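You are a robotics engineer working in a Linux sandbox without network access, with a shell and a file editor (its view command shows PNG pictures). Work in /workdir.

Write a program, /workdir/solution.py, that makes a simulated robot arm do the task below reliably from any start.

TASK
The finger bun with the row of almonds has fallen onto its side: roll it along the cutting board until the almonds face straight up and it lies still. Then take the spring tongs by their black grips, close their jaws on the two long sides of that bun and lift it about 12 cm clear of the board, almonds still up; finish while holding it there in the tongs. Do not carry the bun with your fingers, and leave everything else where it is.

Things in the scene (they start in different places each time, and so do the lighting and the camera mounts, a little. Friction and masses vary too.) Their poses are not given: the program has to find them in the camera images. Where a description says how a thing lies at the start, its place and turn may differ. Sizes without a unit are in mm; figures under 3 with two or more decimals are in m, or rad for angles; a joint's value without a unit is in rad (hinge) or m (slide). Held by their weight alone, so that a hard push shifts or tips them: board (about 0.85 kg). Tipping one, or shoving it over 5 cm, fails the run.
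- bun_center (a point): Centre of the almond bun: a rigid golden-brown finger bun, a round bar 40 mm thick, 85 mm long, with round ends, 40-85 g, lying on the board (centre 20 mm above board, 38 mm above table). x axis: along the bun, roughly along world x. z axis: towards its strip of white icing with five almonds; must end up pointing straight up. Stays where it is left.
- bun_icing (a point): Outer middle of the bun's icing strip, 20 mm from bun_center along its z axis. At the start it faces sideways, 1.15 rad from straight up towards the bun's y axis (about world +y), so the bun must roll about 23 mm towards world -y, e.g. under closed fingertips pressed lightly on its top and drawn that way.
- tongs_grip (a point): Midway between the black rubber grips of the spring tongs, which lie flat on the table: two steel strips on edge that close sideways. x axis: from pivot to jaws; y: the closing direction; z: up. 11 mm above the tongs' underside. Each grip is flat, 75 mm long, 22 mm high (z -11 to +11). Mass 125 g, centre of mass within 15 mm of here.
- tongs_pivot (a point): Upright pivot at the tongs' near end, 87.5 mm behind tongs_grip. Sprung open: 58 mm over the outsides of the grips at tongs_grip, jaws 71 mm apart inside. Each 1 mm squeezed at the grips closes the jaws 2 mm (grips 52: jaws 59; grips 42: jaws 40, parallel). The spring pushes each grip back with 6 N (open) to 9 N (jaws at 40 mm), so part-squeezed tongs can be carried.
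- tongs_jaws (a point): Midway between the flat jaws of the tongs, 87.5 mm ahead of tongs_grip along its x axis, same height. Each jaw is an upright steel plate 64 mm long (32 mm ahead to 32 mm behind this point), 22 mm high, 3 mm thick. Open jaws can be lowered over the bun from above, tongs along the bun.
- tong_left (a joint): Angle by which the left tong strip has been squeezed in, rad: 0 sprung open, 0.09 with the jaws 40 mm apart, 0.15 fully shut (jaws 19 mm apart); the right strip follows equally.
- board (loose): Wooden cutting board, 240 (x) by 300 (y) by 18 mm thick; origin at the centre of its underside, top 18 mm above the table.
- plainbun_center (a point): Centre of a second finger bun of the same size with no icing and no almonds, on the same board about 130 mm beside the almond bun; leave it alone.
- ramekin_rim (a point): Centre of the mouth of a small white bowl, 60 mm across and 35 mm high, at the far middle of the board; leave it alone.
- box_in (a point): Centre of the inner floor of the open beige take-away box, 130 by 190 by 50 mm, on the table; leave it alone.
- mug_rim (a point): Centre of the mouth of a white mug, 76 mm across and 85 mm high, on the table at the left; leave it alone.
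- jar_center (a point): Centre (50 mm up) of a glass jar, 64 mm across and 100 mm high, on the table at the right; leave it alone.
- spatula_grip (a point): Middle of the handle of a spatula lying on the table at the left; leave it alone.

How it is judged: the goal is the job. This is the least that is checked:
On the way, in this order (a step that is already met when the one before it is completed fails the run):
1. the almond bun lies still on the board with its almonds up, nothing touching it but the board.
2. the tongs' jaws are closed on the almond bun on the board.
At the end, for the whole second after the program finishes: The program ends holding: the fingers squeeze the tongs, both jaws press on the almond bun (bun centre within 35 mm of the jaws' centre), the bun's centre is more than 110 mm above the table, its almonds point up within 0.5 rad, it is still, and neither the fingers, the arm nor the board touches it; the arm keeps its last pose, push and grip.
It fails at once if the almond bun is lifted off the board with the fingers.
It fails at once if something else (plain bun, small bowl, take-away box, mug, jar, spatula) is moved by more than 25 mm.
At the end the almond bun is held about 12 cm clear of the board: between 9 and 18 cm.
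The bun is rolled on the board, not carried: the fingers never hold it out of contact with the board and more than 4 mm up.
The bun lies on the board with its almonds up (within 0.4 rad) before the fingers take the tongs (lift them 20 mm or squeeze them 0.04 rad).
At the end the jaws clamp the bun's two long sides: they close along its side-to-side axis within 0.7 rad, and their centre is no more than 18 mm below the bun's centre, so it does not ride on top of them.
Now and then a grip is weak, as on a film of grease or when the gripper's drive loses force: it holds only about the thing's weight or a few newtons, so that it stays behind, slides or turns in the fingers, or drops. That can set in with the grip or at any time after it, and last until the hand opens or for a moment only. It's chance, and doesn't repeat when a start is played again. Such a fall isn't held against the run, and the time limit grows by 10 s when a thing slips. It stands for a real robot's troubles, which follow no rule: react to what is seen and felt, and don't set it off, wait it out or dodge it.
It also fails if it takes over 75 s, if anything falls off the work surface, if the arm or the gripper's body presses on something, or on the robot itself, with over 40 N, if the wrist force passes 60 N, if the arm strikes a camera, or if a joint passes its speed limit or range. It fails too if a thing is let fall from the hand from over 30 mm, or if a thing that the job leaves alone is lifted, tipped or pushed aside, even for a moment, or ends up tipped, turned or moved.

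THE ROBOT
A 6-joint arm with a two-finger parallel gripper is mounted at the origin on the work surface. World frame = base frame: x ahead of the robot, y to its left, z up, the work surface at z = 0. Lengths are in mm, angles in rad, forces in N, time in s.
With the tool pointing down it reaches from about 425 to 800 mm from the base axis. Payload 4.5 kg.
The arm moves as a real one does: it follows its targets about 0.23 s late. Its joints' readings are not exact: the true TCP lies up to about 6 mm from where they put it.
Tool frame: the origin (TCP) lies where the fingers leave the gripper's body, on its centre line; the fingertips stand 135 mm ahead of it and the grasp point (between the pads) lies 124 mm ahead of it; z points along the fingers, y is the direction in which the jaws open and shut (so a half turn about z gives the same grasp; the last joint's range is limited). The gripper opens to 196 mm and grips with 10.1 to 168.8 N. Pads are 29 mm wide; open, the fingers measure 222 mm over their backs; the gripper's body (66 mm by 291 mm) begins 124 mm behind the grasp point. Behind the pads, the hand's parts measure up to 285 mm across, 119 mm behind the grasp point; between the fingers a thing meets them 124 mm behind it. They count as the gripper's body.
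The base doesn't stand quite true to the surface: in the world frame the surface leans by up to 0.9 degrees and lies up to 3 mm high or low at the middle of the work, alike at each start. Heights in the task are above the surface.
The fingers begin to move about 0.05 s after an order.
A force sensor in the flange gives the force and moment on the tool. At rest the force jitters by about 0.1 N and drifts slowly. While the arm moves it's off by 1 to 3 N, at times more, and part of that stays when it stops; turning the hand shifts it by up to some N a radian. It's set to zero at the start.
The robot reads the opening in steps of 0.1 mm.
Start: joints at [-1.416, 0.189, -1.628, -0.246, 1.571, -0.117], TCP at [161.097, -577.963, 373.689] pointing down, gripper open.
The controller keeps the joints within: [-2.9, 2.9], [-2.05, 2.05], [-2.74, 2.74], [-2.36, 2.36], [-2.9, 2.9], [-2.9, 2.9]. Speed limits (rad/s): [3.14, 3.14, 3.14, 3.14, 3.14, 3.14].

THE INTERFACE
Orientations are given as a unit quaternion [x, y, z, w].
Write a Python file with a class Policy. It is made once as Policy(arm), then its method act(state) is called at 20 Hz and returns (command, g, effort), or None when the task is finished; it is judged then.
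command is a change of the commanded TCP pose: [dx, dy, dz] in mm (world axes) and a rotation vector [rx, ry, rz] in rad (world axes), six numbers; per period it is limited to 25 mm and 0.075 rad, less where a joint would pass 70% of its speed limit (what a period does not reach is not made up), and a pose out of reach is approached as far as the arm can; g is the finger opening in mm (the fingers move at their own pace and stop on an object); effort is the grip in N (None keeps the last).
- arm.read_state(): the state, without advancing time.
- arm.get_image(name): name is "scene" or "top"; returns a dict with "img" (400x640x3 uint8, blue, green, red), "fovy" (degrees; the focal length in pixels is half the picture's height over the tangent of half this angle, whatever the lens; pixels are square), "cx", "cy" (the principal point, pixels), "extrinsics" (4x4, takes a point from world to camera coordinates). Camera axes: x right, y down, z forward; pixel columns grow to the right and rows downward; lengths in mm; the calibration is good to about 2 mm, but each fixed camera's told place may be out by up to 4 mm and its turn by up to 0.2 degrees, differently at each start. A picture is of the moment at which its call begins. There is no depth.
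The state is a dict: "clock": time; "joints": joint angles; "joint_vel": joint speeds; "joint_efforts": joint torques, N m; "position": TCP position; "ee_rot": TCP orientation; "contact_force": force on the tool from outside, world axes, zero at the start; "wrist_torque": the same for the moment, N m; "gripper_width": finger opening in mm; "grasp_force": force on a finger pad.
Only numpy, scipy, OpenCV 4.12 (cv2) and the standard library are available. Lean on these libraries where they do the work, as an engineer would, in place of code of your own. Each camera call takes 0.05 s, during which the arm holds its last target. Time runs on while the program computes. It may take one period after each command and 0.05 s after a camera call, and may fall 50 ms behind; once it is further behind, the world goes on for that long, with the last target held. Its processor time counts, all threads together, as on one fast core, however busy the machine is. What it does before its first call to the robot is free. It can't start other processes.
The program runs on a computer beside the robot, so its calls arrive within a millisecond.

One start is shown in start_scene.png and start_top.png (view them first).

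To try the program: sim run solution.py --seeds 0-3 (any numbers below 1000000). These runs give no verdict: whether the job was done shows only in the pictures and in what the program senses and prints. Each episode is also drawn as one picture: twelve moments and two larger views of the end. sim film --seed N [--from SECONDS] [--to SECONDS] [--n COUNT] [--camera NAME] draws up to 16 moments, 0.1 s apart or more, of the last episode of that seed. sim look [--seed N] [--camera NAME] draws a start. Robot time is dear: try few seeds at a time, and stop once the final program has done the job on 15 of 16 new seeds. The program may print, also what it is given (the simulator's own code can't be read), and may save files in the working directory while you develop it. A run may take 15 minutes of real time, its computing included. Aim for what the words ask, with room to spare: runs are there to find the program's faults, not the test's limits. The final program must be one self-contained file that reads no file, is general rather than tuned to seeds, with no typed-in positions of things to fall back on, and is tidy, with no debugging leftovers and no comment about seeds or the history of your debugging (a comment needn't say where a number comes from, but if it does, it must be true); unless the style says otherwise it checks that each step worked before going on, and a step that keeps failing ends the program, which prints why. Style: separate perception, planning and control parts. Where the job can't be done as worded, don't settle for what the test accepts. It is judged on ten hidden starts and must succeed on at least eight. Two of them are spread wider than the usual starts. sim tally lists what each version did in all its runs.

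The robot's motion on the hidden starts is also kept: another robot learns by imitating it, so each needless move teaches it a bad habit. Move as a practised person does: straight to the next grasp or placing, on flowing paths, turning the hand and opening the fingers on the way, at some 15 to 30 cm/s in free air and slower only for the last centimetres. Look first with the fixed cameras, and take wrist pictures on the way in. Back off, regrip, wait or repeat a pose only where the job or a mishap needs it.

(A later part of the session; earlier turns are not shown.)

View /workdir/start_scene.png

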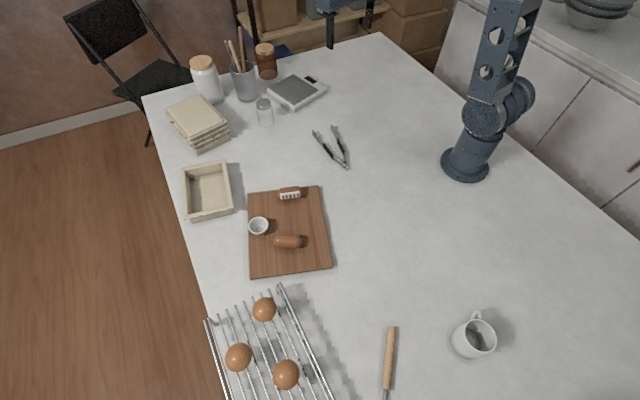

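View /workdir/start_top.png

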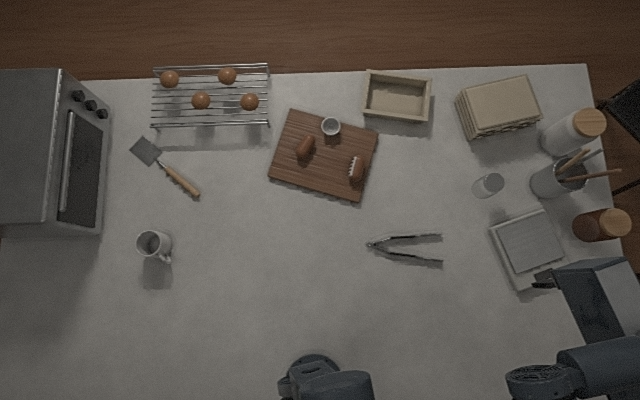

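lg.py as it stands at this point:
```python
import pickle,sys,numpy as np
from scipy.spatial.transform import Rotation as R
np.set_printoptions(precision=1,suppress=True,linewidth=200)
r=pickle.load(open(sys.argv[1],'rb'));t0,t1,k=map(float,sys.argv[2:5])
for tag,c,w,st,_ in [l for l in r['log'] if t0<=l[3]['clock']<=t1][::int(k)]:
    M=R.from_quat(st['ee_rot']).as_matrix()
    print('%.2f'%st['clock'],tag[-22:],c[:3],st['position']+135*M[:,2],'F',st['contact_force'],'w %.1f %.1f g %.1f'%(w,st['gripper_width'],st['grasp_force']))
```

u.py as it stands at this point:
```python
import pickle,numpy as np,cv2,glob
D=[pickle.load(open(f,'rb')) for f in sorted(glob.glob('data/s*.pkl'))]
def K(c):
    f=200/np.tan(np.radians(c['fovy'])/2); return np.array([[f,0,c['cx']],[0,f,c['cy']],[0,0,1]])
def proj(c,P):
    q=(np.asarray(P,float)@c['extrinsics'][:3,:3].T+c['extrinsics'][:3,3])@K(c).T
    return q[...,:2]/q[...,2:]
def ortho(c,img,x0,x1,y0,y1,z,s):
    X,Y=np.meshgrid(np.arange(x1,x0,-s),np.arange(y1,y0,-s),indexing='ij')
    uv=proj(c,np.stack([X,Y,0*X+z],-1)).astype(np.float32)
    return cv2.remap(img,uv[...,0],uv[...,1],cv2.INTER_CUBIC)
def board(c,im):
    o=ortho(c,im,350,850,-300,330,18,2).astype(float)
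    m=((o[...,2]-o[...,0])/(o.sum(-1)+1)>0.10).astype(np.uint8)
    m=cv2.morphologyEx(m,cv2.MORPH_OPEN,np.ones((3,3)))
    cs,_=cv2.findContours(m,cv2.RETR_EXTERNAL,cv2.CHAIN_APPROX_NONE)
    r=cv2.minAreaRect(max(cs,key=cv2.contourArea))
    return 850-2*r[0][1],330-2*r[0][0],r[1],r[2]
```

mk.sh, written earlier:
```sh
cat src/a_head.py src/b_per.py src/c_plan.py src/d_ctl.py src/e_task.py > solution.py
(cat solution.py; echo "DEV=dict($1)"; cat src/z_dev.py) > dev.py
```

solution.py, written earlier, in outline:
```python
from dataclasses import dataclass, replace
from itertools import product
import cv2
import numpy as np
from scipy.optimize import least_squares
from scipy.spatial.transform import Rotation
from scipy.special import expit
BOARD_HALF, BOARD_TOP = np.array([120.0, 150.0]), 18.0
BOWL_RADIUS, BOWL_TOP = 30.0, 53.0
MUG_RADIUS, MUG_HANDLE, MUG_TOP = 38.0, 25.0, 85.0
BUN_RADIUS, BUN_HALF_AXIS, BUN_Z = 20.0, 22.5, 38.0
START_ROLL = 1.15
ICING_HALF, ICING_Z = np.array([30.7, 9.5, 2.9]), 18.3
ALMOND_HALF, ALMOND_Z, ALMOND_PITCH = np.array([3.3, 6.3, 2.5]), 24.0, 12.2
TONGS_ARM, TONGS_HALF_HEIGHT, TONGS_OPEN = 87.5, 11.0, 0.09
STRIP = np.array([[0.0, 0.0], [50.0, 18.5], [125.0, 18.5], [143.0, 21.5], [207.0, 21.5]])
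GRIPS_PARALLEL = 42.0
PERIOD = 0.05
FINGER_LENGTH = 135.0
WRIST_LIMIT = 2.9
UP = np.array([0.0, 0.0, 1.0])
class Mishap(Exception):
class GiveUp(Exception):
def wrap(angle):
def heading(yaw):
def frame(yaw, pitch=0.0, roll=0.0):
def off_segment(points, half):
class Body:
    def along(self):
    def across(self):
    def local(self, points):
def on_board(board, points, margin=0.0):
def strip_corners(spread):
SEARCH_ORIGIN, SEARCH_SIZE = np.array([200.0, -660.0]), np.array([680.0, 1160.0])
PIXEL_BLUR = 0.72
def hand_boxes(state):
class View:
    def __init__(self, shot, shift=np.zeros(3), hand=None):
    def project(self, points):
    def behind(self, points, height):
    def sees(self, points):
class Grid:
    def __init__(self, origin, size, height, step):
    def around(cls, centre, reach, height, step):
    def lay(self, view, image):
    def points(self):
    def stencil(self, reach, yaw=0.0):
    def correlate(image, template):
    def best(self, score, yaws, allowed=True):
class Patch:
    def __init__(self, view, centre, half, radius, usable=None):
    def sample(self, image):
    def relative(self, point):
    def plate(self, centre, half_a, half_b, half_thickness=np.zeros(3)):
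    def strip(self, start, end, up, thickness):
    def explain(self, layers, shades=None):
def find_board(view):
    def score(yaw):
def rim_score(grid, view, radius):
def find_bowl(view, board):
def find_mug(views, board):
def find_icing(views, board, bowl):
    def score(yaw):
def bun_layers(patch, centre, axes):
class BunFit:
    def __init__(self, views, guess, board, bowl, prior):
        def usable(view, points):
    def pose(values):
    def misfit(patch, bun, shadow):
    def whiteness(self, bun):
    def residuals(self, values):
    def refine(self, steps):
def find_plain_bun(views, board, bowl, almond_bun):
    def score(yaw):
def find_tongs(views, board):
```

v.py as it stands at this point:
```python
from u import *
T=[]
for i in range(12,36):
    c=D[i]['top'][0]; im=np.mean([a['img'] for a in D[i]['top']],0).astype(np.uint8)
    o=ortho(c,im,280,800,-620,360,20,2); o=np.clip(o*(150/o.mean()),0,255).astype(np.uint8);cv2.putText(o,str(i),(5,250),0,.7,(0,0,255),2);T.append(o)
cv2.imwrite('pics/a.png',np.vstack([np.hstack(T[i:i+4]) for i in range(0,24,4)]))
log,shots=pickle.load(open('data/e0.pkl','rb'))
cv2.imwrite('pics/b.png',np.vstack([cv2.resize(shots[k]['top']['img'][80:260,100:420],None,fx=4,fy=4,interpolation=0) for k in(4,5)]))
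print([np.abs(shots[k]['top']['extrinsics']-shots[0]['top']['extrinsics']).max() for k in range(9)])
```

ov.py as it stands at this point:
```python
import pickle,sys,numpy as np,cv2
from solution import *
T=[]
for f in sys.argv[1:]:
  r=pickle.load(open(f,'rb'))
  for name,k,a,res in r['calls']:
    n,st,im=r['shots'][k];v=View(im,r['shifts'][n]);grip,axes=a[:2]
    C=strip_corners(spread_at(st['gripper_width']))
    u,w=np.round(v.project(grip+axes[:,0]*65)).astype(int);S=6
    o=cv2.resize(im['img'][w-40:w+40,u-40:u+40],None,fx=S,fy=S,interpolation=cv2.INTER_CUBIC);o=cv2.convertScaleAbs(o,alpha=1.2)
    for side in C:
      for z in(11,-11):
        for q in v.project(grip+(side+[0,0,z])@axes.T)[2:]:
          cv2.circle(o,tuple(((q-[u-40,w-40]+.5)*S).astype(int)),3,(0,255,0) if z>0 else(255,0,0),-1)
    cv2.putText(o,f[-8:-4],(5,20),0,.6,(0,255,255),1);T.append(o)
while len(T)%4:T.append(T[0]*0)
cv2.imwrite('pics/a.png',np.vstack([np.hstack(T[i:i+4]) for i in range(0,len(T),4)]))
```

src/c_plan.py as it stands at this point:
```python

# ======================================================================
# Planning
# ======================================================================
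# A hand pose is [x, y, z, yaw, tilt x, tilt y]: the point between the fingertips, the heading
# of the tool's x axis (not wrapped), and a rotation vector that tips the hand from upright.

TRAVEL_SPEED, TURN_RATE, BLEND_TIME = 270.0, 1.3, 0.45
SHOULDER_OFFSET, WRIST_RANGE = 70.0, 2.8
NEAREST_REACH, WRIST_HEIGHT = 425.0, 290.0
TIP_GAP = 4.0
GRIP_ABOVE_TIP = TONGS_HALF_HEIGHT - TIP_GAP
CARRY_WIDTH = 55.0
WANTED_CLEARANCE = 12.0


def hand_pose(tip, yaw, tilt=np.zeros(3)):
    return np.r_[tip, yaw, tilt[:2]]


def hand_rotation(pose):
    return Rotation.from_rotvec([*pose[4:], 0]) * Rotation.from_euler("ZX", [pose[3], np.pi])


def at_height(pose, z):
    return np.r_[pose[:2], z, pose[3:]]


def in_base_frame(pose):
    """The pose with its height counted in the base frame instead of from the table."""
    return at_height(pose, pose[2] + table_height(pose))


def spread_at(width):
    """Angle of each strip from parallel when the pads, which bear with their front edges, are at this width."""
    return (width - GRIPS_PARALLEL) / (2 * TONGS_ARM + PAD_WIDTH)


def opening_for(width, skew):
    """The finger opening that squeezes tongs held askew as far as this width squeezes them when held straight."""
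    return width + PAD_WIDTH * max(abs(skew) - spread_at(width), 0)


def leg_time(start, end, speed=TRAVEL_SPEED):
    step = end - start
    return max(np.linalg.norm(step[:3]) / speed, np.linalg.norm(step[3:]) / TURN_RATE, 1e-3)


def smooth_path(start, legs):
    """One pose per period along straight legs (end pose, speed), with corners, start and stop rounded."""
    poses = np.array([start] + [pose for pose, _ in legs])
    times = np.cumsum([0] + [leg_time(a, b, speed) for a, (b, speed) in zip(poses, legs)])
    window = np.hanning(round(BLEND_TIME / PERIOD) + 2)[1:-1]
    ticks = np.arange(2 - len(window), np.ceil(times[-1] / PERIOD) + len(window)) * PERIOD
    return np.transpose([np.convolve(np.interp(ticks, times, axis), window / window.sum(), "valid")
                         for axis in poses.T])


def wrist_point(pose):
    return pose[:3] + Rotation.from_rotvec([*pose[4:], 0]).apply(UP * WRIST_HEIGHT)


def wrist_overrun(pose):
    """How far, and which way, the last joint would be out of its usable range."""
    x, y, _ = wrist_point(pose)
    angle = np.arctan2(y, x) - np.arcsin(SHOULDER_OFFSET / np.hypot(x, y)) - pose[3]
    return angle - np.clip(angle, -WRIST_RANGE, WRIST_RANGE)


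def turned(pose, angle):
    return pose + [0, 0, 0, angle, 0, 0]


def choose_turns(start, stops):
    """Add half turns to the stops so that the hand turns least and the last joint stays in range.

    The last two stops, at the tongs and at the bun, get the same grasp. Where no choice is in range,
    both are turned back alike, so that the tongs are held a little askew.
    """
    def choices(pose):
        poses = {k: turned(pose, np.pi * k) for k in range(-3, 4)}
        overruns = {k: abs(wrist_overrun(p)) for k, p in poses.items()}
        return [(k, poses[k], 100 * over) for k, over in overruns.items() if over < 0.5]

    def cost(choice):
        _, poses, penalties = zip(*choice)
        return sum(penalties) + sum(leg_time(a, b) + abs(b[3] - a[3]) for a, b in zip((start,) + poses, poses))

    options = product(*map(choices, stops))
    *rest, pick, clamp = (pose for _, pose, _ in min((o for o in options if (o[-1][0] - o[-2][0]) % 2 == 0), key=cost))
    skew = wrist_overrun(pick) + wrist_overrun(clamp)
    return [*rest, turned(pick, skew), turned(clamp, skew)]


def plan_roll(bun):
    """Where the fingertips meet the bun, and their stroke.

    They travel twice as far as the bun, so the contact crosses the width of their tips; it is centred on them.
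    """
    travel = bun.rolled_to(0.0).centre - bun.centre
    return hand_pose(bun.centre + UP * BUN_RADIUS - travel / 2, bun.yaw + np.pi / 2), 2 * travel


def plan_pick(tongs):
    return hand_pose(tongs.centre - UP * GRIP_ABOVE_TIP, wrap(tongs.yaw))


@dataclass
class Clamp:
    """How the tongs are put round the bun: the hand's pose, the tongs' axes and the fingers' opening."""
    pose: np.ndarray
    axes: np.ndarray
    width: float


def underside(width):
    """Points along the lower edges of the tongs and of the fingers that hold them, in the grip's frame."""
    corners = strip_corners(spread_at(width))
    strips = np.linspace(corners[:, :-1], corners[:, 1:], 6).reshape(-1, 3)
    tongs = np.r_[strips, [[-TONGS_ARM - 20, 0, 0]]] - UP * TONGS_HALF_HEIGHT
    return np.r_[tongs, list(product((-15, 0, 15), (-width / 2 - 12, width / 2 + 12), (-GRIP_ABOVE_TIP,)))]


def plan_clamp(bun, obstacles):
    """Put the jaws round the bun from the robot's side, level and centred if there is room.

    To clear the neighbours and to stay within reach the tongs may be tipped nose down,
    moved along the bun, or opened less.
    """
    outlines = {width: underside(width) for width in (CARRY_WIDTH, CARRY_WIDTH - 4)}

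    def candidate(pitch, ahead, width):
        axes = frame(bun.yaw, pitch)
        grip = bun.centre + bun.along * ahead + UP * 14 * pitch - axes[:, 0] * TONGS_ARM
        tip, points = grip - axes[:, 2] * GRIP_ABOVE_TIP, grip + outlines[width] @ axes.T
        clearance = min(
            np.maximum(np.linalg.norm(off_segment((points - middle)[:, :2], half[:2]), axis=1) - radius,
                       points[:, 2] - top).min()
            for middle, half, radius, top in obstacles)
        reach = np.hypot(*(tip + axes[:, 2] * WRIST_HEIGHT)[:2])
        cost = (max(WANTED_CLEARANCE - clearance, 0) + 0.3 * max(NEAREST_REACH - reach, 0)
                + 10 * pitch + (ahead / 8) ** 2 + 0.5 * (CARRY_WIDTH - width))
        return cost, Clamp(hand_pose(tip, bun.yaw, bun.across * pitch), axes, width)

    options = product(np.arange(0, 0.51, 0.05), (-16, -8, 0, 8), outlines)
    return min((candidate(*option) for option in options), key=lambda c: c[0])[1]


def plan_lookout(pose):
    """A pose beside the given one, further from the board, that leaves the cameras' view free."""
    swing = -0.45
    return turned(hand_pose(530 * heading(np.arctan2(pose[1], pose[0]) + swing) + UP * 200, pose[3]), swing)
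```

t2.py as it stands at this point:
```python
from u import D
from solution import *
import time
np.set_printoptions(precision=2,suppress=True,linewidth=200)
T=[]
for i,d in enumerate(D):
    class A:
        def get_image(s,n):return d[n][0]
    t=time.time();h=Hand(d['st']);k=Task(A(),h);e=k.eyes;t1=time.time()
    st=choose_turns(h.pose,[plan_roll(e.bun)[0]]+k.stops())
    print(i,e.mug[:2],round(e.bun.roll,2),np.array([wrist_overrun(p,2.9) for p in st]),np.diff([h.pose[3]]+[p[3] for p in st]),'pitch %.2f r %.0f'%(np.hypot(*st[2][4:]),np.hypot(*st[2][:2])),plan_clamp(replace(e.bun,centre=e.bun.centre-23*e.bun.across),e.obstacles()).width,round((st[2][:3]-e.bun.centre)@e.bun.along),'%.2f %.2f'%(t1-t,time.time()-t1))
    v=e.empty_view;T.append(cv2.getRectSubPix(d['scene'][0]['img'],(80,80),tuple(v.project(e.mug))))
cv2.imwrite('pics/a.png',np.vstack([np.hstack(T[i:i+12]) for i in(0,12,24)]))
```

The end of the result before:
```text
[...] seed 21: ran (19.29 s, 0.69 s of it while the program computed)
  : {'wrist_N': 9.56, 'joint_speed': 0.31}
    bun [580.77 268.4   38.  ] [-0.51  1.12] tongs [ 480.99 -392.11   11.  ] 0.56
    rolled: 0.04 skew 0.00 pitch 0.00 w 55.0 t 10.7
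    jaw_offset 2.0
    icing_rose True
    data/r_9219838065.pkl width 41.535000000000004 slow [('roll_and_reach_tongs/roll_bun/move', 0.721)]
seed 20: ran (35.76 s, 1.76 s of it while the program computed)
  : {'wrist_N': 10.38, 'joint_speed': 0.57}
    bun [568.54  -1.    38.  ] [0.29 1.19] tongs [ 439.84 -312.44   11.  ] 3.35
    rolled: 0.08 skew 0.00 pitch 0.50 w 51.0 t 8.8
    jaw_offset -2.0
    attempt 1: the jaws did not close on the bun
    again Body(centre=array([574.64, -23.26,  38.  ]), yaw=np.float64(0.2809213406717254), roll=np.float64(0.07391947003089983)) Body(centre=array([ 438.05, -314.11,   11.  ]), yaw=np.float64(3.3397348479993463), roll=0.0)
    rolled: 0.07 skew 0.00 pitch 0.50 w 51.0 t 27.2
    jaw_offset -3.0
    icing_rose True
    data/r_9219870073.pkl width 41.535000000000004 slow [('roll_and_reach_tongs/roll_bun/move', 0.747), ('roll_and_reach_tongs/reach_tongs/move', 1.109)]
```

```bash
cd /workdir; python3 lg.py data/r_9219870073.pkl 8.6 27 4; ls -t pics | head -1
```

```bash
cd /workdir; cp pics/$(ls -t pics | grep film | head -1) pics/f.png
```

View /workdir/pics/f.png

```text
8.61 tongs/reach_tongs/move [ 439.8 -312.4    7.2] [ 440.1 -312.9   18.4] F [-4.9 -6.8 -1. ] w 84.0 84.0 g 0.0
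8.81 ake/take_tongs/squeeze [ 439.8 -312.4    7.2] [ 440.  -312.7   10. ] F [-4.8 -7.1 -0.1] w 79.5 84.0 g 0.0
9.01 ake/take_tongs/squeeze [ 439.8 -312.4    7.2] [ 440.  -312.6    8. ] F [-4.6 -7.1  0.1] w 61.5 73.1 g 0.0
9.21 clamp_bun/carry/move [ 439.8 -312.4    7.3] [ 440.1 -312.6    7.6] F [-5.  -6.8  1.7] w 55.0 56.7 g 6.0
9.41 clamp_bun/carry/move [ 439.8 -312.4   20.4] [ 440.1 -312.6    7.6] F [-3.8 -7.3  1.8] w 55.0 55.2 g 5.9
9.61 clamp_bun/carry/move [ 439.8 -312.4   57.2] [ 439.  -311.6   16.1] F [-4.5 -6.9 -2.2] w 55.0 55.1 g 5.9
9.81 clamp_bun/carry/move [ 439.9 -312.3   97. ] [ 439.7 -312.3   45.1] F [-5.4 -6.4 -1. ] w 55.0 55.1 g 5.9
10.01 clamp_bun/carry/move [ 441.3 -305.3  124.7] [ 440.2 -312.7   82.4] F [-4.3 -7.3 -1.2] w 55.0 55.1 g 5.9
10.21 clamp_bun/carry/move [ 445.4 -284.9  128.9] [ 441.3 -307.7  113.2] F [-5.1 -7.7 -0.3] w 55.0 55.1 g 5.9
10.41 clamp_bun/carry/move [ 449.9 -262.4  129.4] [ 444.1 -291.3  125.1] F [-5.5 -7.2  0.6] w 55.0 55.1 g 5.9
10.61 clamp_bun/carry/move [ 454.4 -239.9  130. ] [ 448.2 -269.9  128. ] F [-5.2 -3.1 -0.3] w 55.0 55.1 g 5.9
10.81 clamp_bun/carry/move [ 458.9 -217.4  130.6] [ 452.6 -247.6  129. ] F [-4.  -2.9 -1.1] w 55.0 55.1 g 5.9
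11.01 clamp_bun/carry/move [ 463.4 -194.9  131.1] [ 457.1 -225.2  129.6] F [-1.9 -1.3 -2.1] w 55.0 55.1 g 5.9
11.21 clamp_bun/carry/move [ 467.9 -172.4  131.7] [ 461.6 -202.7  130.2] F [-1.9  0.3  0.8] w 55.0 55.1 g 5.9
11.41 clamp_bun/carry/move [ 472.5 -149.9  132.3] [ 466.3 -180.4  131.6] F [ 0.9 -1.5 -0.6] w 55.0 55.1 g 5.9
11.61 clamp_bun/carry/move [ 477.  -127.4  132.9] [ 470.9 -157.9  132.5] F [ 2.6  0.2 -1.2] w 55.0 55.1 g 5.9
11.81 clamp_bun/carry/move [ 481.5 -104.9  133.4] [ 475.4 -135.5  133.1] F [ 2.7  1.7 -1.8] w 55.0 55.1 g 5.9
12.01 clamp_bun/carry/move [486.  -82.4 134. ] [ 479.9 -112.9  133.6] F [ 4.9 -1.1 -2.9] w 55.0 55.1 g 5.9
12.21 clamp_bun/carry/move [490.4 -60.3 134.3] [484.4 -90.4 134.2] F [ 6.9 -1.5 -2.5] w 55.0 55.1 g 5.9
12.41 clamp_bun/carry/move [492.9 -47.9 127.4] [488.9 -68.5 134.4] F [ 7.2 -2.9 -3.4] w 55.0 55.1 g 5.9
12.61 clamp_bun/carry/move [493.1 -46.9 114.2] [491.7 -53.4 129.7] F [ 7.7 -2.9 -2. ] w 55.0 55.1 g 5.9
12.81 clamp_bun/carry/move [493.1 -46.9 110. ] [493.  -48.4 119.3] F [ 8.4 -4.3 -3.8] w 55.0 55.1 g 5.9
13.01 clamp_bun/wait [493.1 -46.9 109.9] [493.  -47.3 112.3] F [ 7.5 -3.7 -3.1] w 51.0 52.7 g 6.3
13.26 clamp_bun/carry/move [492.9 -46.3 106.7] [493.1 -47.  110.4] F [ 7.7 -3.9 -2.6] w 51.0 51.1 g 6.6
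13.46 clamp_bun/carry/move [492.6 -45.1  92.1] [493.1 -46.6 107.6] F [ 7.9 -4.3 -1.6] w 51.0 51.1 g 6.6
13.66 clamp_bun/carry/move [492.5 -45.   74.8] [492.8 -45.7  96.5] F [ 8.1 -4.  -2.1] w 51.0 51.1 g 6.6
13.86 clamp_bun/carry/move [492.5 -45.   66.3] [492.5 -45.4  80.6] F [ 7.6 -3.6 -3.7] w 51.0 51.1 g 6.6
14.06 clamp_bun/squeeze [492.5 -45.   65.9] [492.4 -45.2  69.9] F [ 8.  -4.1 -3.9] w 48.5 51.1 g 6.6
14.26 clamp_bun/squeeze [492.5 -45.   65.9] [492.6 -45.1  66.9] F [ 7.9 -3.7 -3.1] w 38.5 45.0 g 7.6
14.46 clamp_bun/wait [492.5 -45.   65.9] [492.6 -45.   66.3] F [ 8.2 -3.7 -2.1] w 35.0 36.2 g 12.7
14.66 clamp_bun/wait [492.5 -45.   65.9] [492.6 -45.1  66.2] F [ 8.  -3.7 -2. ] w 35.0 35.3 g 13.0
14.86 clamp_bun/wait [492.5 -45.   65.9] [492.5 -45.1  66.1] F [ 8.  -3.6 -2.2] w 35.0 35.3 g 12.9
15.06 clamp_bun/wait [492.5 -45.   65.9] [492.5 -45.   66.1] F [ 8.3 -3.8 -2.1] w 35.0 35.3 g 12.8
15.26 start_over/wait [492.5 -45.   65.9] [492.5 -45.   66.1] F [ 8.4 -3.7 -2.2] w 51.0 35.3 g 12.8
15.46 start_over/move [492.5 -45.   67. ] [492.4 -44.9  66. ] F [ 7.9 -3.4 -2.9] w 51.0 50.7 g 6.3
15.66 start_over/move [492.5 -45.   87. ] [491.6 -44.8  66.1] F [ 8.2 -4.  -4.7] w 51.0 51.1 g 6.5
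15.86 start_over/move [491.9 -48.3 120.1] [492.  -44.8  80.9] F [ 7.8 -3.4 -4.2] w 51.0 51.1 g 6.5
16.06 start_over/move [488.5 -65.6 129.4] [492.4 -47.1 108.6] F [ 6.4 -2.2 -2.8] w 51.0 51.1 g 6.5
16.26 start_over/move [484.  -88.2 129.3] [490.3 -59.8 125. ] F [ 8.5 -2.1 -1.8] w 51.0 51.1 g 6.5
16.46 start_over/move [ 479.6 -110.9  129.2] [486.  -80.3 128.7] F [ 5.9 -1.2 -2.7] w 51.0 51.1 g 6.5
16.66 start_over/move [ 475.1 -133.6  129.1] [ 481.5 -102.7  129.3] F [ 6.3  0.6 -2.1] w 51.0 51.1 g 6.5
16.86 start_over/move [ 470.6 -156.2  129. ] [ 477.1 -125.3  129.2] F [ 4.  -0.8 -2.4] w 51.0 51.1 g 6.5
17.06 start_over/move [ 466.2 -178.9  128.8] [ 472.7 -148.   129.2] F [ 2.7  0.3 -0.9] w 51.0 51.1 g 6.5
17.26 start_over/move [ 461.7 -201.6  128.7] [ 468.2 -170.6  129. ] F [ 1.6  0.3 -1.8] w 51.0 51.1 g 6.5
17.46 start_over/move [ 457.2 -224.2  128.6] [ 463.8 -193.2  128.9] F [ 0.6 -0.3 -0.4] w 51.0 51.1 g 6.5
17.66 start_over/move [ 452.8 -246.9  128.5] [ 459.4 -216.   129. ] F [-1.7  0.4  0.3] w 51.0 51.1 g 6.5
17.86 start_over/move [ 448.3 -269.6  128.4] [ 455.2 -238.7  129.8] F [-1.8 -1.3 -1.8] w 51.0 51.1 g 6.5
18.06 start_over/move [ 443.8 -292.2  128.3] [ 450.8 -261.4  129.7] F [-4.5 -3.7 -0.2] w 51.0 51.1 g 6.5
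18.26 start_over/move [ 440.5 -309.3  128.2] [ 446.2 -283.8  129.4] F [-4.5 -4.4 -0.1] w 51.0 51.1 g 6.5
18.46 start_over/move [ 439.8 -312.4  128.2] [ 441.9 -301.9  128.7] F [-4.9 -7.  -0.5] w 51.0 51.1 g 6.5
18.66 art_over/set_down/move [ 439.8 -312.4  125.2] [ 440.3 -309.6  128.6] F [-4.7 -6.8 -0.7] w 51.0 51.1 g 6.5
18.86 art_over/set_down/move [ 439.8 -312.4  112.2] [ 440.7 -312.3  126.9] F [-4.1 -6.5 -0.4] w 51.0 51.1 g 6.5
19.06 art_over/set_down/move [ 439.8 -312.4   96.2] [ 440.3 -312.5  116.2] F [-4.8 -6.5 -0.5] w 51.0 51.1 g 6.5
19.26 art_over/set_down/move [ 439.8 -312.4   80.2] [ 440.  -312.5  101.2] F [-3.7 -7.  -1.1] w 51.0 51.1 g 6.5
19.46 art_over/set_down/move [ 439.8 -312.4   64.2] [ 440.  -312.6   85.5] F [-5.1 -6.4 -0.7] w 51.0 51.1 g 6.5
19.66 art_over/set_down/move [ 439.8 -312.4   48.2] [ 440.  -312.6   69.6] F [-4.5 -7.  -1. ] w 51.0 51.1 g 6.5
19.86 art_over/set_down/move [ 439.8 -312.4   33.8] [ 440.  -312.6   53.6] F [-4.4 -6.5 -0.6] w 51.0 51.1 g 6.5
20.06 art_over/set_down/move [ 439.8 -312.4   25.2] [ 440.  -312.5   39. ] F [-5.1 -6.5 -0.8] w 51.0 51.1 g 6.5
20.26 art_over/set_down/move [ 439.8 -312.4   18.2] [ 440.1 -312.6   28.7] F [-4.4 -6.  -0.1] w 51.0 51.1 g 6.6
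20.46 art_over/set_down/move [ 439.8 -312.4   11.3] [ 440.  -312.6   20.9] F [-5.  -6.2  0. ] w 51.0 51.1 g 6.6
20.66 art_over/set_down/move [ 439.8 -312.4    7.5] [ 439.9 -312.5   13.9] F [-4.7 -7.3 -0.7] w 51.0 51.1 g 6.6
20.86 art_over/set_down/wait [ 439.8 -312.4    7.2] [ 439.9 -312.5    9.1] F [-5.5 -6.5 -0.4] w 51.0 51.1 g 6.6
21.06 art_over/set_down/wait [ 439.8 -312.4    7.2] [ 440.1 -312.6    7.9] F [-5.1 -6.2  1.9] w 51.0 51.1 g 6.6
21.26 start_over/wait [ 439.8 -312.4    7.2] [ 440.3 -312.8    7.8] F [-3.9 -6.9  2.8] w 84.0 56.0 g 5.2
21.46 start_over/move [ 439.8 -312.4    7.3] [ 439.9 -312.4    7.2] F [-4.9 -6.6  0.1] w 84.0 83.0 g 0.0
21.66 start_over/move [ 439.8 -312.4   20.4] [ 439.6 -312.2    7.1] F [-5.  -6.7 -1. ] w 84.0 84.0 g 0.0
21.86 start_over/move [ 439.8 -312.4   57.2] [ 439.1 -311.7   16.2] F [-4.4 -6.4 -0.4] w 84.0 84.0 g 0.0
22.06 start_over/move [ 439.7 -312.6   97. ] [ 439.8 -312.4   45.3] F [-4.4 -6.4  0.7] w 84.0 84.0 g 0.0
22.26 start_over/move [ 427.2 -322.9  129.4] [ 439.9 -313.2   82.7] F [-3.7 -6.6  0.1] w 84.0 84.0 g 0.0
22.46 start_over/move [ 391.  -352.7  147.2] [ 430.7 -321.   116.9] F [-2.5 -5.2  1.3] w 84.0 84.0 g 0.0
22.66 start_over/move [ 351.1 -385.6  162.8] [ 402.4 -344.3  139.6] F [-3.6 -5.5  0.5] w 84.0 84.0 g 0.0
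22.86 start_over/move [ 311.1 -418.5  178.3] [ 365.1 -375.3  156.6] F [-4.5 -5.5  0.8] w 84.0 84.0 g 0.0
23.06 start_over/move [ 273.2 -449.7  193.1] [ 325.8 -407.8  172.4] F [-3.2 -4.9 -0.3] w 84.0 84.0 g 0.0
23.26 start_over/move [ 256.3 -463.7  199.7] [ 288.1 -438.8  187.1] F [-4.9 -4.9  0.7] w 84.0 84.0 g 0.0
23.46 start_over/arrive/wait [ 255.6 -464.3  200. ] [ 264.5 -457.6  196.4] F [-5.7 -4.9  0.5] w 84.0 84.0 g 0.0
23.66 start_over/arrive/wait [ 255.6 -464.3  200. ] [ 257.5 -462.8  199.2] F [-4.  -4.3  0.2] w 84.0 84.0 g 0.0
25.01 tongs/reach_tongs/move [ 258.7 -461.7  198.3] [ 255.6 -464.4  200.1] F [-4.3 -3.9 -0.5] w 84.0 84.0 g 0.0
25.21 tongs/reach_tongs/move [ 284.7 -440.3  184.5] [ 258.2 -462.6  199. ] F [-5.9 -5.   0.9] w 84.0 84.0 g 0.0
25.41 tongs/reach_tongs/move [ 323.1 -408.7  164.2] [ 277.8 -447.   189.5] F [-6.4 -6.1  0.4] w 84.0 84.0 g 0.0
25.61 tongs/reach_tongs/move [ 361.7 -377.   143.7] [ 311.7 -419.7  171.7] F [-5.5 -5.5  0.9] w 84.0 84.0 g 0.0
25.81 tongs/reach_tongs/move [ 400.2 -345.3  123.2] [ 349.4 -389.   151.7] F [-5.7 -5.7 -0.2] w 84.0 84.0 g 0.0
26.01 tongs/reach_tongs/move [ 431.3 -319.6  101.7] [ 387.7 -357.6  131.4] F [-3.7 -5.8  0.4] w 84.0 84.0 g 0.0
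26.21 tongs/reach_tongs/move [ 438.  -314.1   76.6] [ 420.2 -330.6  110.1] F [-4.6 -5.6  0.4] w 84.0 84.0 g 0.0
26.41 tongs/reach_tongs/move [ 438.  -314.1   50.6] [ 434.7 -318.1   86.2] F [-3.8 -6.8  0.2] w 84.0 84.0 g 0.0
26.61 tongs/reach_tongs/move [ 438.  -314.1   25.6] [ 438.1 -315.2   60.6] F [-4.  -7.3 -0.1] w 84.0 84.0 g 0.0
26.81 tongs/reach_tongs/move [ 438.  -314.1   10.3] [ 438.6 -314.6   35.5] F [-4.5 -7.6 -0.1] w 84.0 84.0 g 0.0
film_51_20.png
```

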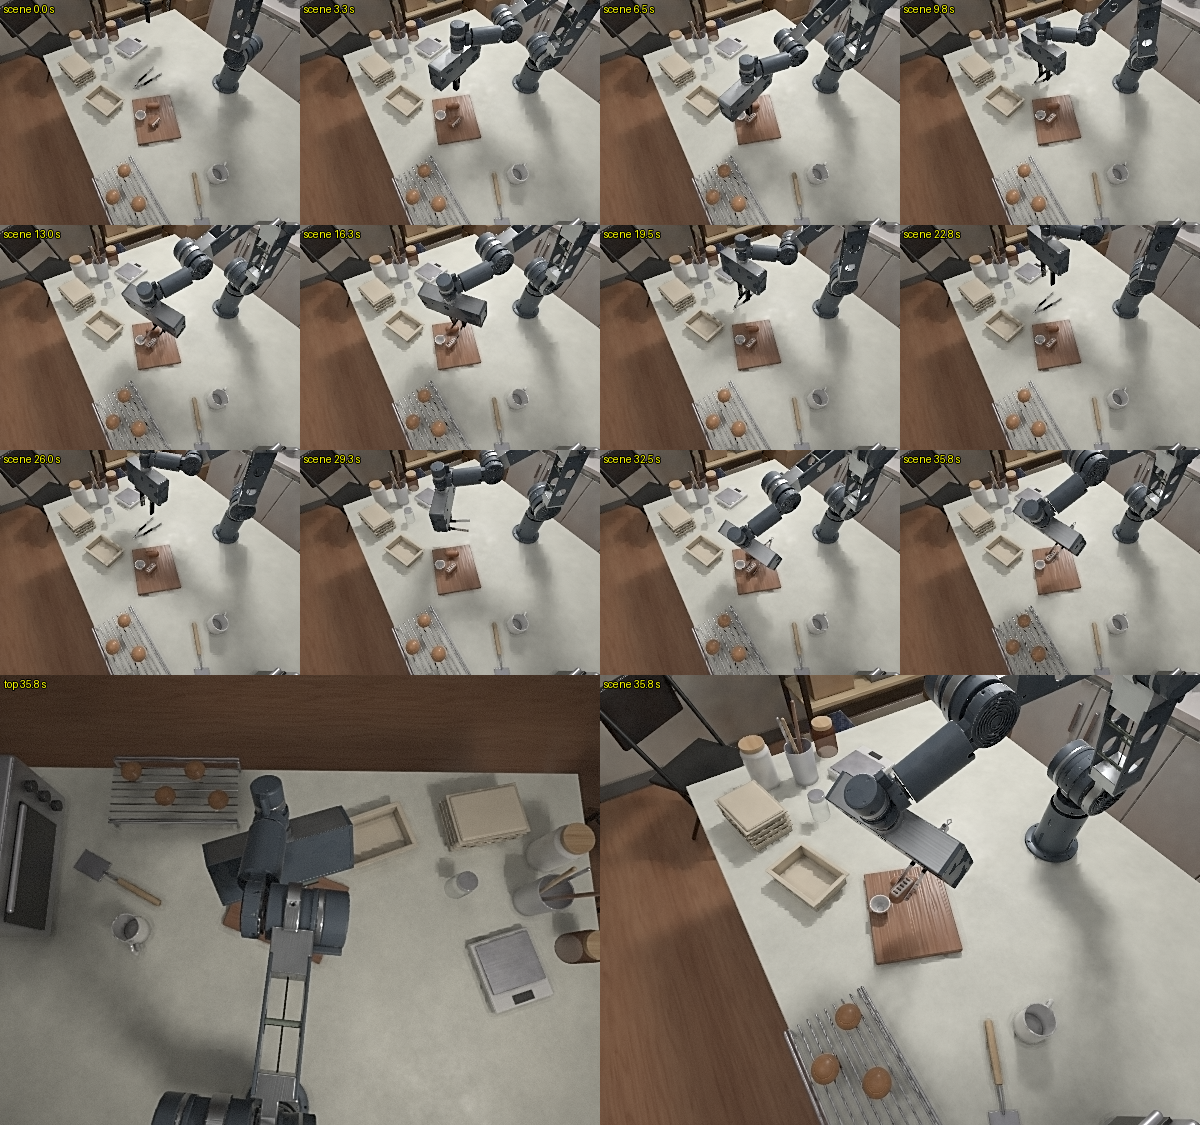

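```bash
cd /workdir; sim film --seed 20 --from 12.8 --to 16 --n 4 ; cp pics/$(ls -t pics | grep part | head -1) pics/f.png; sed -i 's/from solution import \*/from solution import */' ov.py; python3 - <<'E'
import pickle,numpy as np,cv2
from solution import *
r=pickle.load(open('data/r_9219870073.pkl','rb'))
b=Body(**r['bun']);print(b.local(r['bowl']),b.local(r['plain_bun']['centre']),r['plain_bun']['yaw']-b.yaw)
T=[]
for name,k,a,res in r['calls'][:2]:
    n,st,im=r['shots'][k];v=View(im,r['shifts'][n]);grip,axes=a[:2];C=strip_corners(a[2]);print(grip,axes[:,0])
    u,w=np.round(v.project(grip+axes[:,0]*65)).astype(int);S=9
    o=cv2.resize(im['img'][w-40:w+40,u-40:u+40],None,fx=S,fy=S,interpolation=cv2.INTER_CUBIC);o=cv2.convertScaleAbs(o,alpha=1.2)
    for side in C:
      for z in(11,-11):
        for q in v.project(grip+(side+[0,0,z])@axes.T)[2:]:
          cv2.circle(o,tuple(((q-[u-40,w-40]+.5)*S).astype(int)),3,(0,255,0) if z>0 else(255,0,0),-1)
    T.append(o)
cv2.imwrite('pics/a.png',np.hstack(T))
E
```

View /workdir/pics/f.png

View /workdir/pics/a.png

```text
picture: /workdir/pics/part_2_20.png
[ 25.0641536  -56.09448522  17.3       ] [-72.65009071 -51.39095831   0.        ] -0.7809213406717259
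[495.00623321 -46.6146463  113.78906858] [ 0.9148819   0.27506167 -0.29552021]
[485.43932006 -49.3289287  132.42889575] [ 0.84318169  0.24330186 -0.47942554]
```

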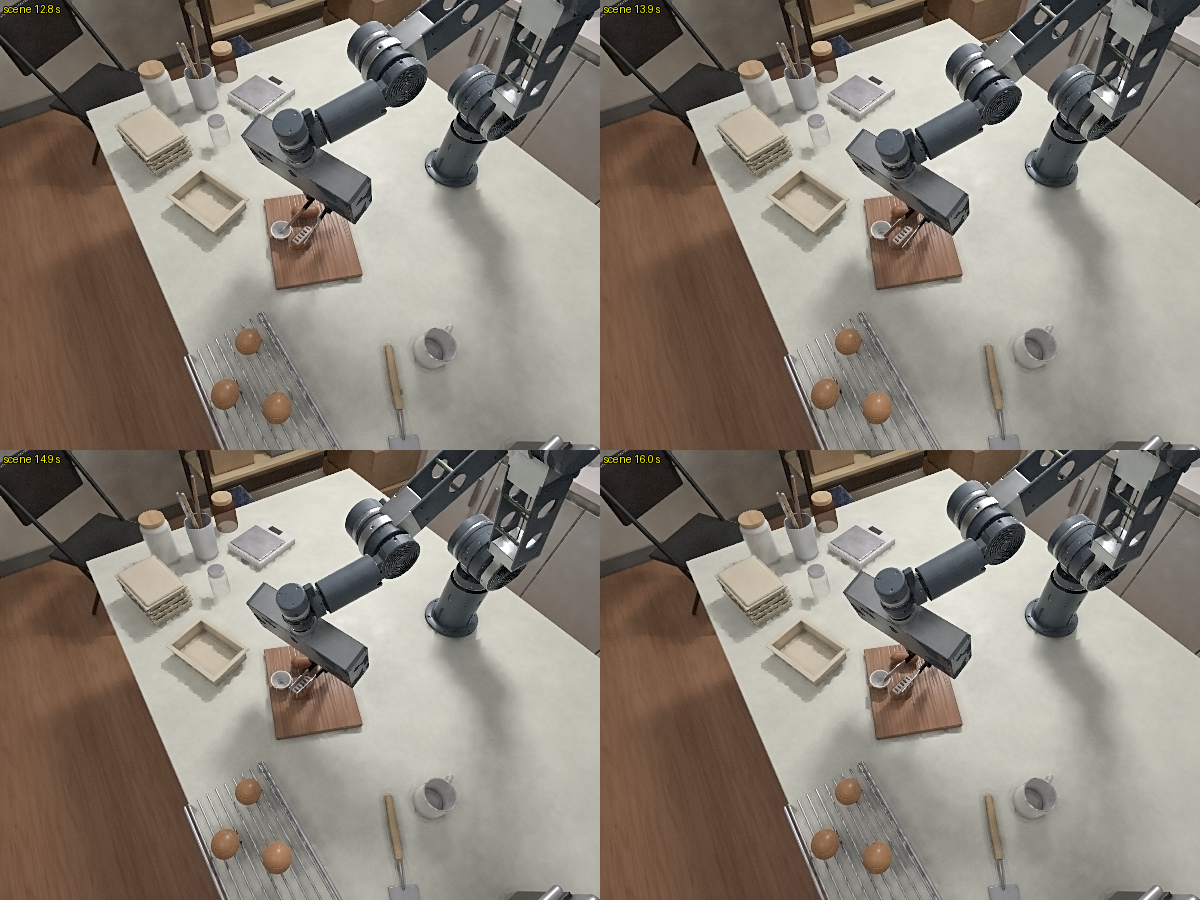

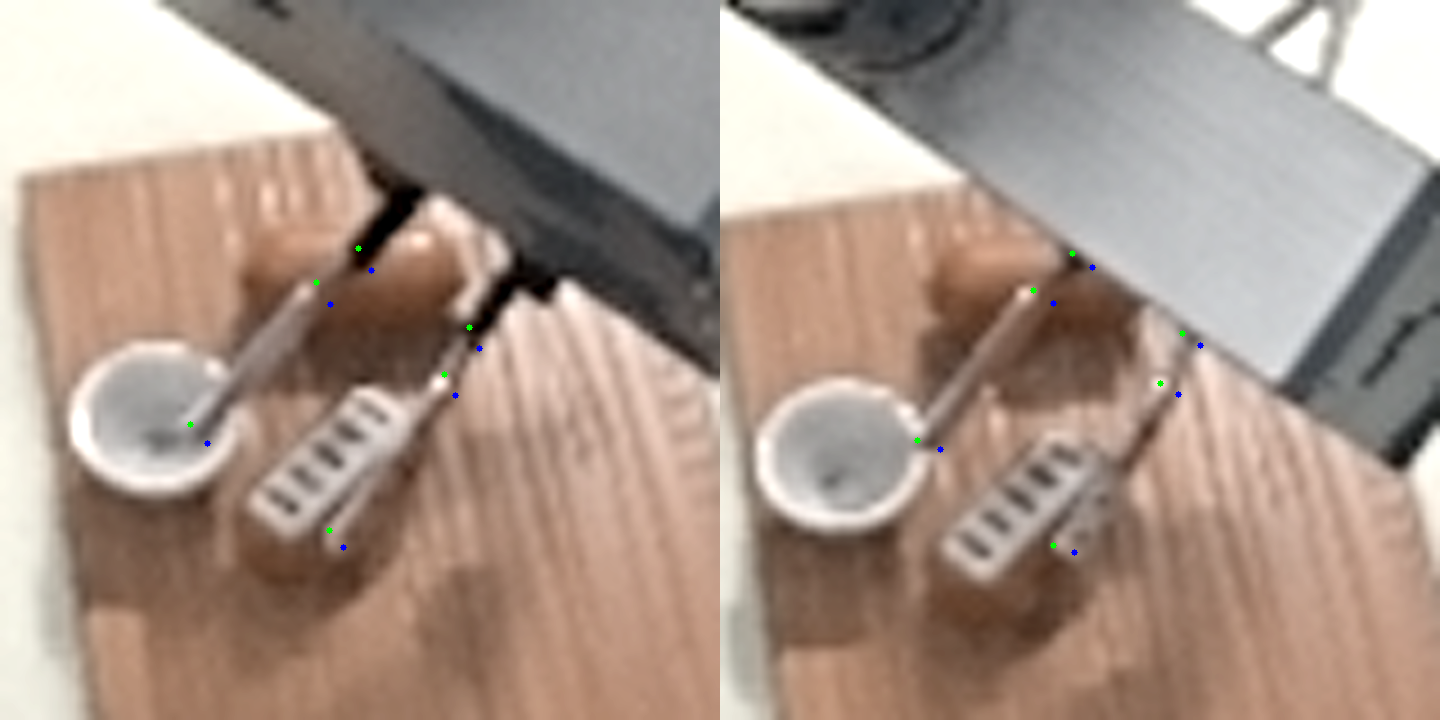

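```bash
cd /workdir; python3 - <<'E'
s=open('src/c_plan.py').read()
a=s.index('def underside');b=s.index('def plan_lookout')
s=s[:a]+'''def outline(width):
    """Points on the lower and front edges of the tongs and on the fingertips that hold them, in the grip's frame."""
    corners = strip_corners(spread_at(width))
    strips = np.linspace(corners[:, :-1], corners[:, 1:], 8).reshape(-1, 3)
    lower = np.r_[strips, [[-TONGS_ARM - 20, 0, 0]]] - UP * TONGS_HALF_HEIGHT
    fingertips = list(product((-15, 0, 15), (-width / 2 - 12, width / 2 + 12), (-GRIP_ABOVE_TIP,)))
    return np.r_[lower, corners[:, -1] + UP * TONGS_HALF_HEIGHT, fingertips]


def plan_clamp(bun, obstacles):
    """Put the jaws round the bun from the robot's side, level and centred if there is room.

    To clear the neighbours and to stay within reach the tongs may be tipped nose down,
    moved along the bun, or opened less.
    """
    aheads, options = np.arange(-24.0, 9.0, 4.0), []
    for width in (CARRY_WIDTH, CARRY_WIDTH - 4, CARRY_WIDTH - 7):
        edges = outline(width)
        for pitch in np.arange(0, 0.51, 0.05):
            axes = frame(bun.yaw, pitch)
            grips = bun.centre + np.outer(aheads, bun.along) + UP * 20 * pitch - axes[:, 0] * TONGS_ARM
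            tips, points = grips - axes[:, 2] * GRIP_ABOVE_TIP, grips[:, None] + edges @ axes.T
            cost = 10 * pitch + (aheads / 8) ** 2 + 0.7 * (CARRY_WIDTH - width)
            cost += 0.3 * np.maximum(NEAREST_REACH - np.hypot(*(tips + axes[:, 2] * WRIST_HEIGHT).T[:2]), 0)
            for middle, half, radius, top in obstacles:
                beside = np.linalg.norm(off_segment((points - middle)[..., :2], half[:2]), axis=-1) - radius
                clearance = np.maximum(beside, points[..., 2] - top).min(axis=1)
                cost += np.maximum(WANTED_CLEARANCE - clearance, 0) ** 2 / 3
            options.append((cost.min(), hand_pose(tips[cost.argmin()], bun.yaw, bun.across * pitch), axes, width))
    return Clamp(*min(options, key=lambda option: option[0])[1:])


'''+s[b:]
open('src/c_plan.py','w').write(s)
E
sh mk.sh; cat > t2.py <<'E'
from u import D
from solution import *
import time
np.set_printoptions(precision=1,suppress=True,linewidth=200)
for i,d in enumerate(D):
    class A:
        def get_image(s,n):return d[n][0]
    e=Eyes(A());b=e.bun.rolled_to(0);t=time.time();c=plan_clamp(b,e.obstacles());t=time.time()-t
    g=c.pose[:3]+c.axes[:,2]*7;p=g+outline(c.width)@c.axes.T
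    cl=[np.maximum(np.linalg.norm(off_segment((p-m)[:,:2],h[:2]),axis=-1)-r,p[:,2]-top).min() for m,h,r,top in e.obstacles()]
    print(i,round(e.bun.roll,2),'pitch %.2f'%np.hypot(*c.pose[4:]),c.width,'ahead %.0f'%b.local(g+c.axes[:,0]*87.5)[0],np.array(cl),'%.3f'%t)
E
OMP_NUM_THREADS=1 python3 t2.py; sim tally
```

```text
0 1.13 pitch 0.00 55.0 ahead 0 [ 52.   42.5 238.1] 0.007
1 1.17 pitch 0.00 55.0 ahead -0 [ 89.   87.2 254.8] 0.006
2 1.16 pitch 0.00 55.0 ahead 0 [ 72.3  43.1 194.1] 0.006
3 1.16 pitch 0.00 55.0 ahead 0 [ 72.   86.9 318.2] 0.006
4 1.15 pitch 0.00 55.0 ahead 0 [108.8 123.  258.7] 0.006
5 1.14 pitch 0.00 55.0 ahead 0 [ 38.6  28.3 292.3] 0.007
6 1.13 pitch 0.05 55.0 ahead 0 [ 50.5  47.5 134.9] 0.006
7 1.17 pitch 0.00 55.0 ahead 0 [123.4  50.  454.4] 0.006
8 1.17 pitch 0.00 55.0 ahead 0 [ 36.2  61.3 191.3] 0.007
9 1.12 pitch 0.00 55.0 ahead -8 [ 31.5  11.6 147.5] 0.007
10 1.15 pitch 0.00 55.0 ahead 0 [ 84.6  41.7 337.6] 0.006
11 1.17 pitch 0.05 55.0 ahead 0 [ 13.2  64.6 262.7] 0.007
12 1.17 pitch 0.05 55.0 ahead 4 [124.6 109.2 289.6] 0.006
13 1.14 pitch 0.00 55.0 ahead -0 [ 77.5  59.9 184.9] 0.007
14 1.15 pitch 0.00 55.0 ahead 0 [ 56.8  57.5 269.7] 0.006
15 1.18 pitch 0.00 55.0 ahead 0 [ 88.2  54.2 180.4] 0.006
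16 1.19 pitch 0.00 55.0 ahead 0 [ 88.1  43.8 297.4] 0.006
17 1.14 pitch 0.00 55.0 ahead 0 [ 56.   17.6 122.2] 0.006
18 1.14 pitch 0.00 55.0 ahead 4 [ 96.5  50.1 201.1] 0.006
19 1.17 pitch 0.00 48.0 ahead -24 [ 71.7  10.1 227.8] 0.006
20 1.19 pitch 0.50 48.0 ahead 8 [ 14.9  -1.6 339.9] 0.006
21 1.13 pitch 0.00 55.0 ahead -0 [65.2 82.9 66.1] 0.006
22 1.14 pitch 0.00 55.0 ahead -12 [ 11.2  33.9 327.5] 0.006
23 1.18 pitch 0.00 55.0 ahead 0 [ 70.5  72.4 210.6] 0.006
24 1.14 pitch 0.05 55.0 ahead 0 [ 70.   63.7 266.2] 0.006
25 1.19 pitch 0.00 55.0 ahead 0 [ 92.2  37.8 483.5] 0.006
26 1.17 pitch 0.25 55.0 ahead -0 [ 61.1  80.3 351.2] 0.006
27 1.14 pitch 0.00 55.0 ahead 0 [ 88.1  61.5 219.6] 0.006
28 1.18 pitch 0.00 55.0 ahead 0 [103.9  72.6 336.4] 0.007
29 1.15 pitch 0.00 55.0 ahead 0 [105.9  56.6 446.3] 0.006
30 1.15 pitch 0.00 55.0 ahead 0 [ 87.   74.6 102.5] 0.006
31 1.18 pitch 0.00 55.0 ahead 0 [107.9  39.  371.9] 0.006
32 1.13 pitch 0.00 55.0 ahead 0 [ 82.6  23.7 174.1] 0.006
33 1.14 pitch 0.00 55.0 ahead 0 [114.4  70.3 262.4] 0.006
34 1.16 pitch 0.00 55.0 ahead 0 [91.2 26.9 44.6] 0.006
35 1.16 pitch 0.00 55.0 ahead 0 [ 54.8  83.3 388.9] 0.007
version 1, probe.py: 2 runs, on seeds 0-1; peak wrist force 0 N, highest fall 0 mm, largest shift of a thing to be left alone 0 mm
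version 2, probe.py: 12 runs, on seeds 0-11; peak wrist force 0 N, highest fall 0 mm, largest shift of a thing to be left alone 0 mm
version 3, exp1.py: 1 runs, on seeds 2; peak wrist force 12 N, highest fall 0 mm, largest shift of a thing to be left alone 0 mm
version 4, exp1.py: 1 runs, on seeds 2; peak wrist force 34 N, highest fall 0 mm, largest shift of a thing to be left alone 0 mm
version 5, probe.py: 24 runs, on seeds 12-35; peak wrist force 0 N, highest fall 0 mm, largest shift of a thing to be left alone 0 mm
version 6, dev.py: 8 runs, on seeds 0,4,9,19,21-22,26,33; peak wrist force 17 N, highest fall 0 mm, largest shift of a thing to be left alone 3 mm
version 7, dev.py: 3 runs, on seeds 20-21,33; peak wrist force 12 N, highest fall 0 mm, largest shift of a thing to be left alone 28 mm
The program as it stands hasn't run.
```

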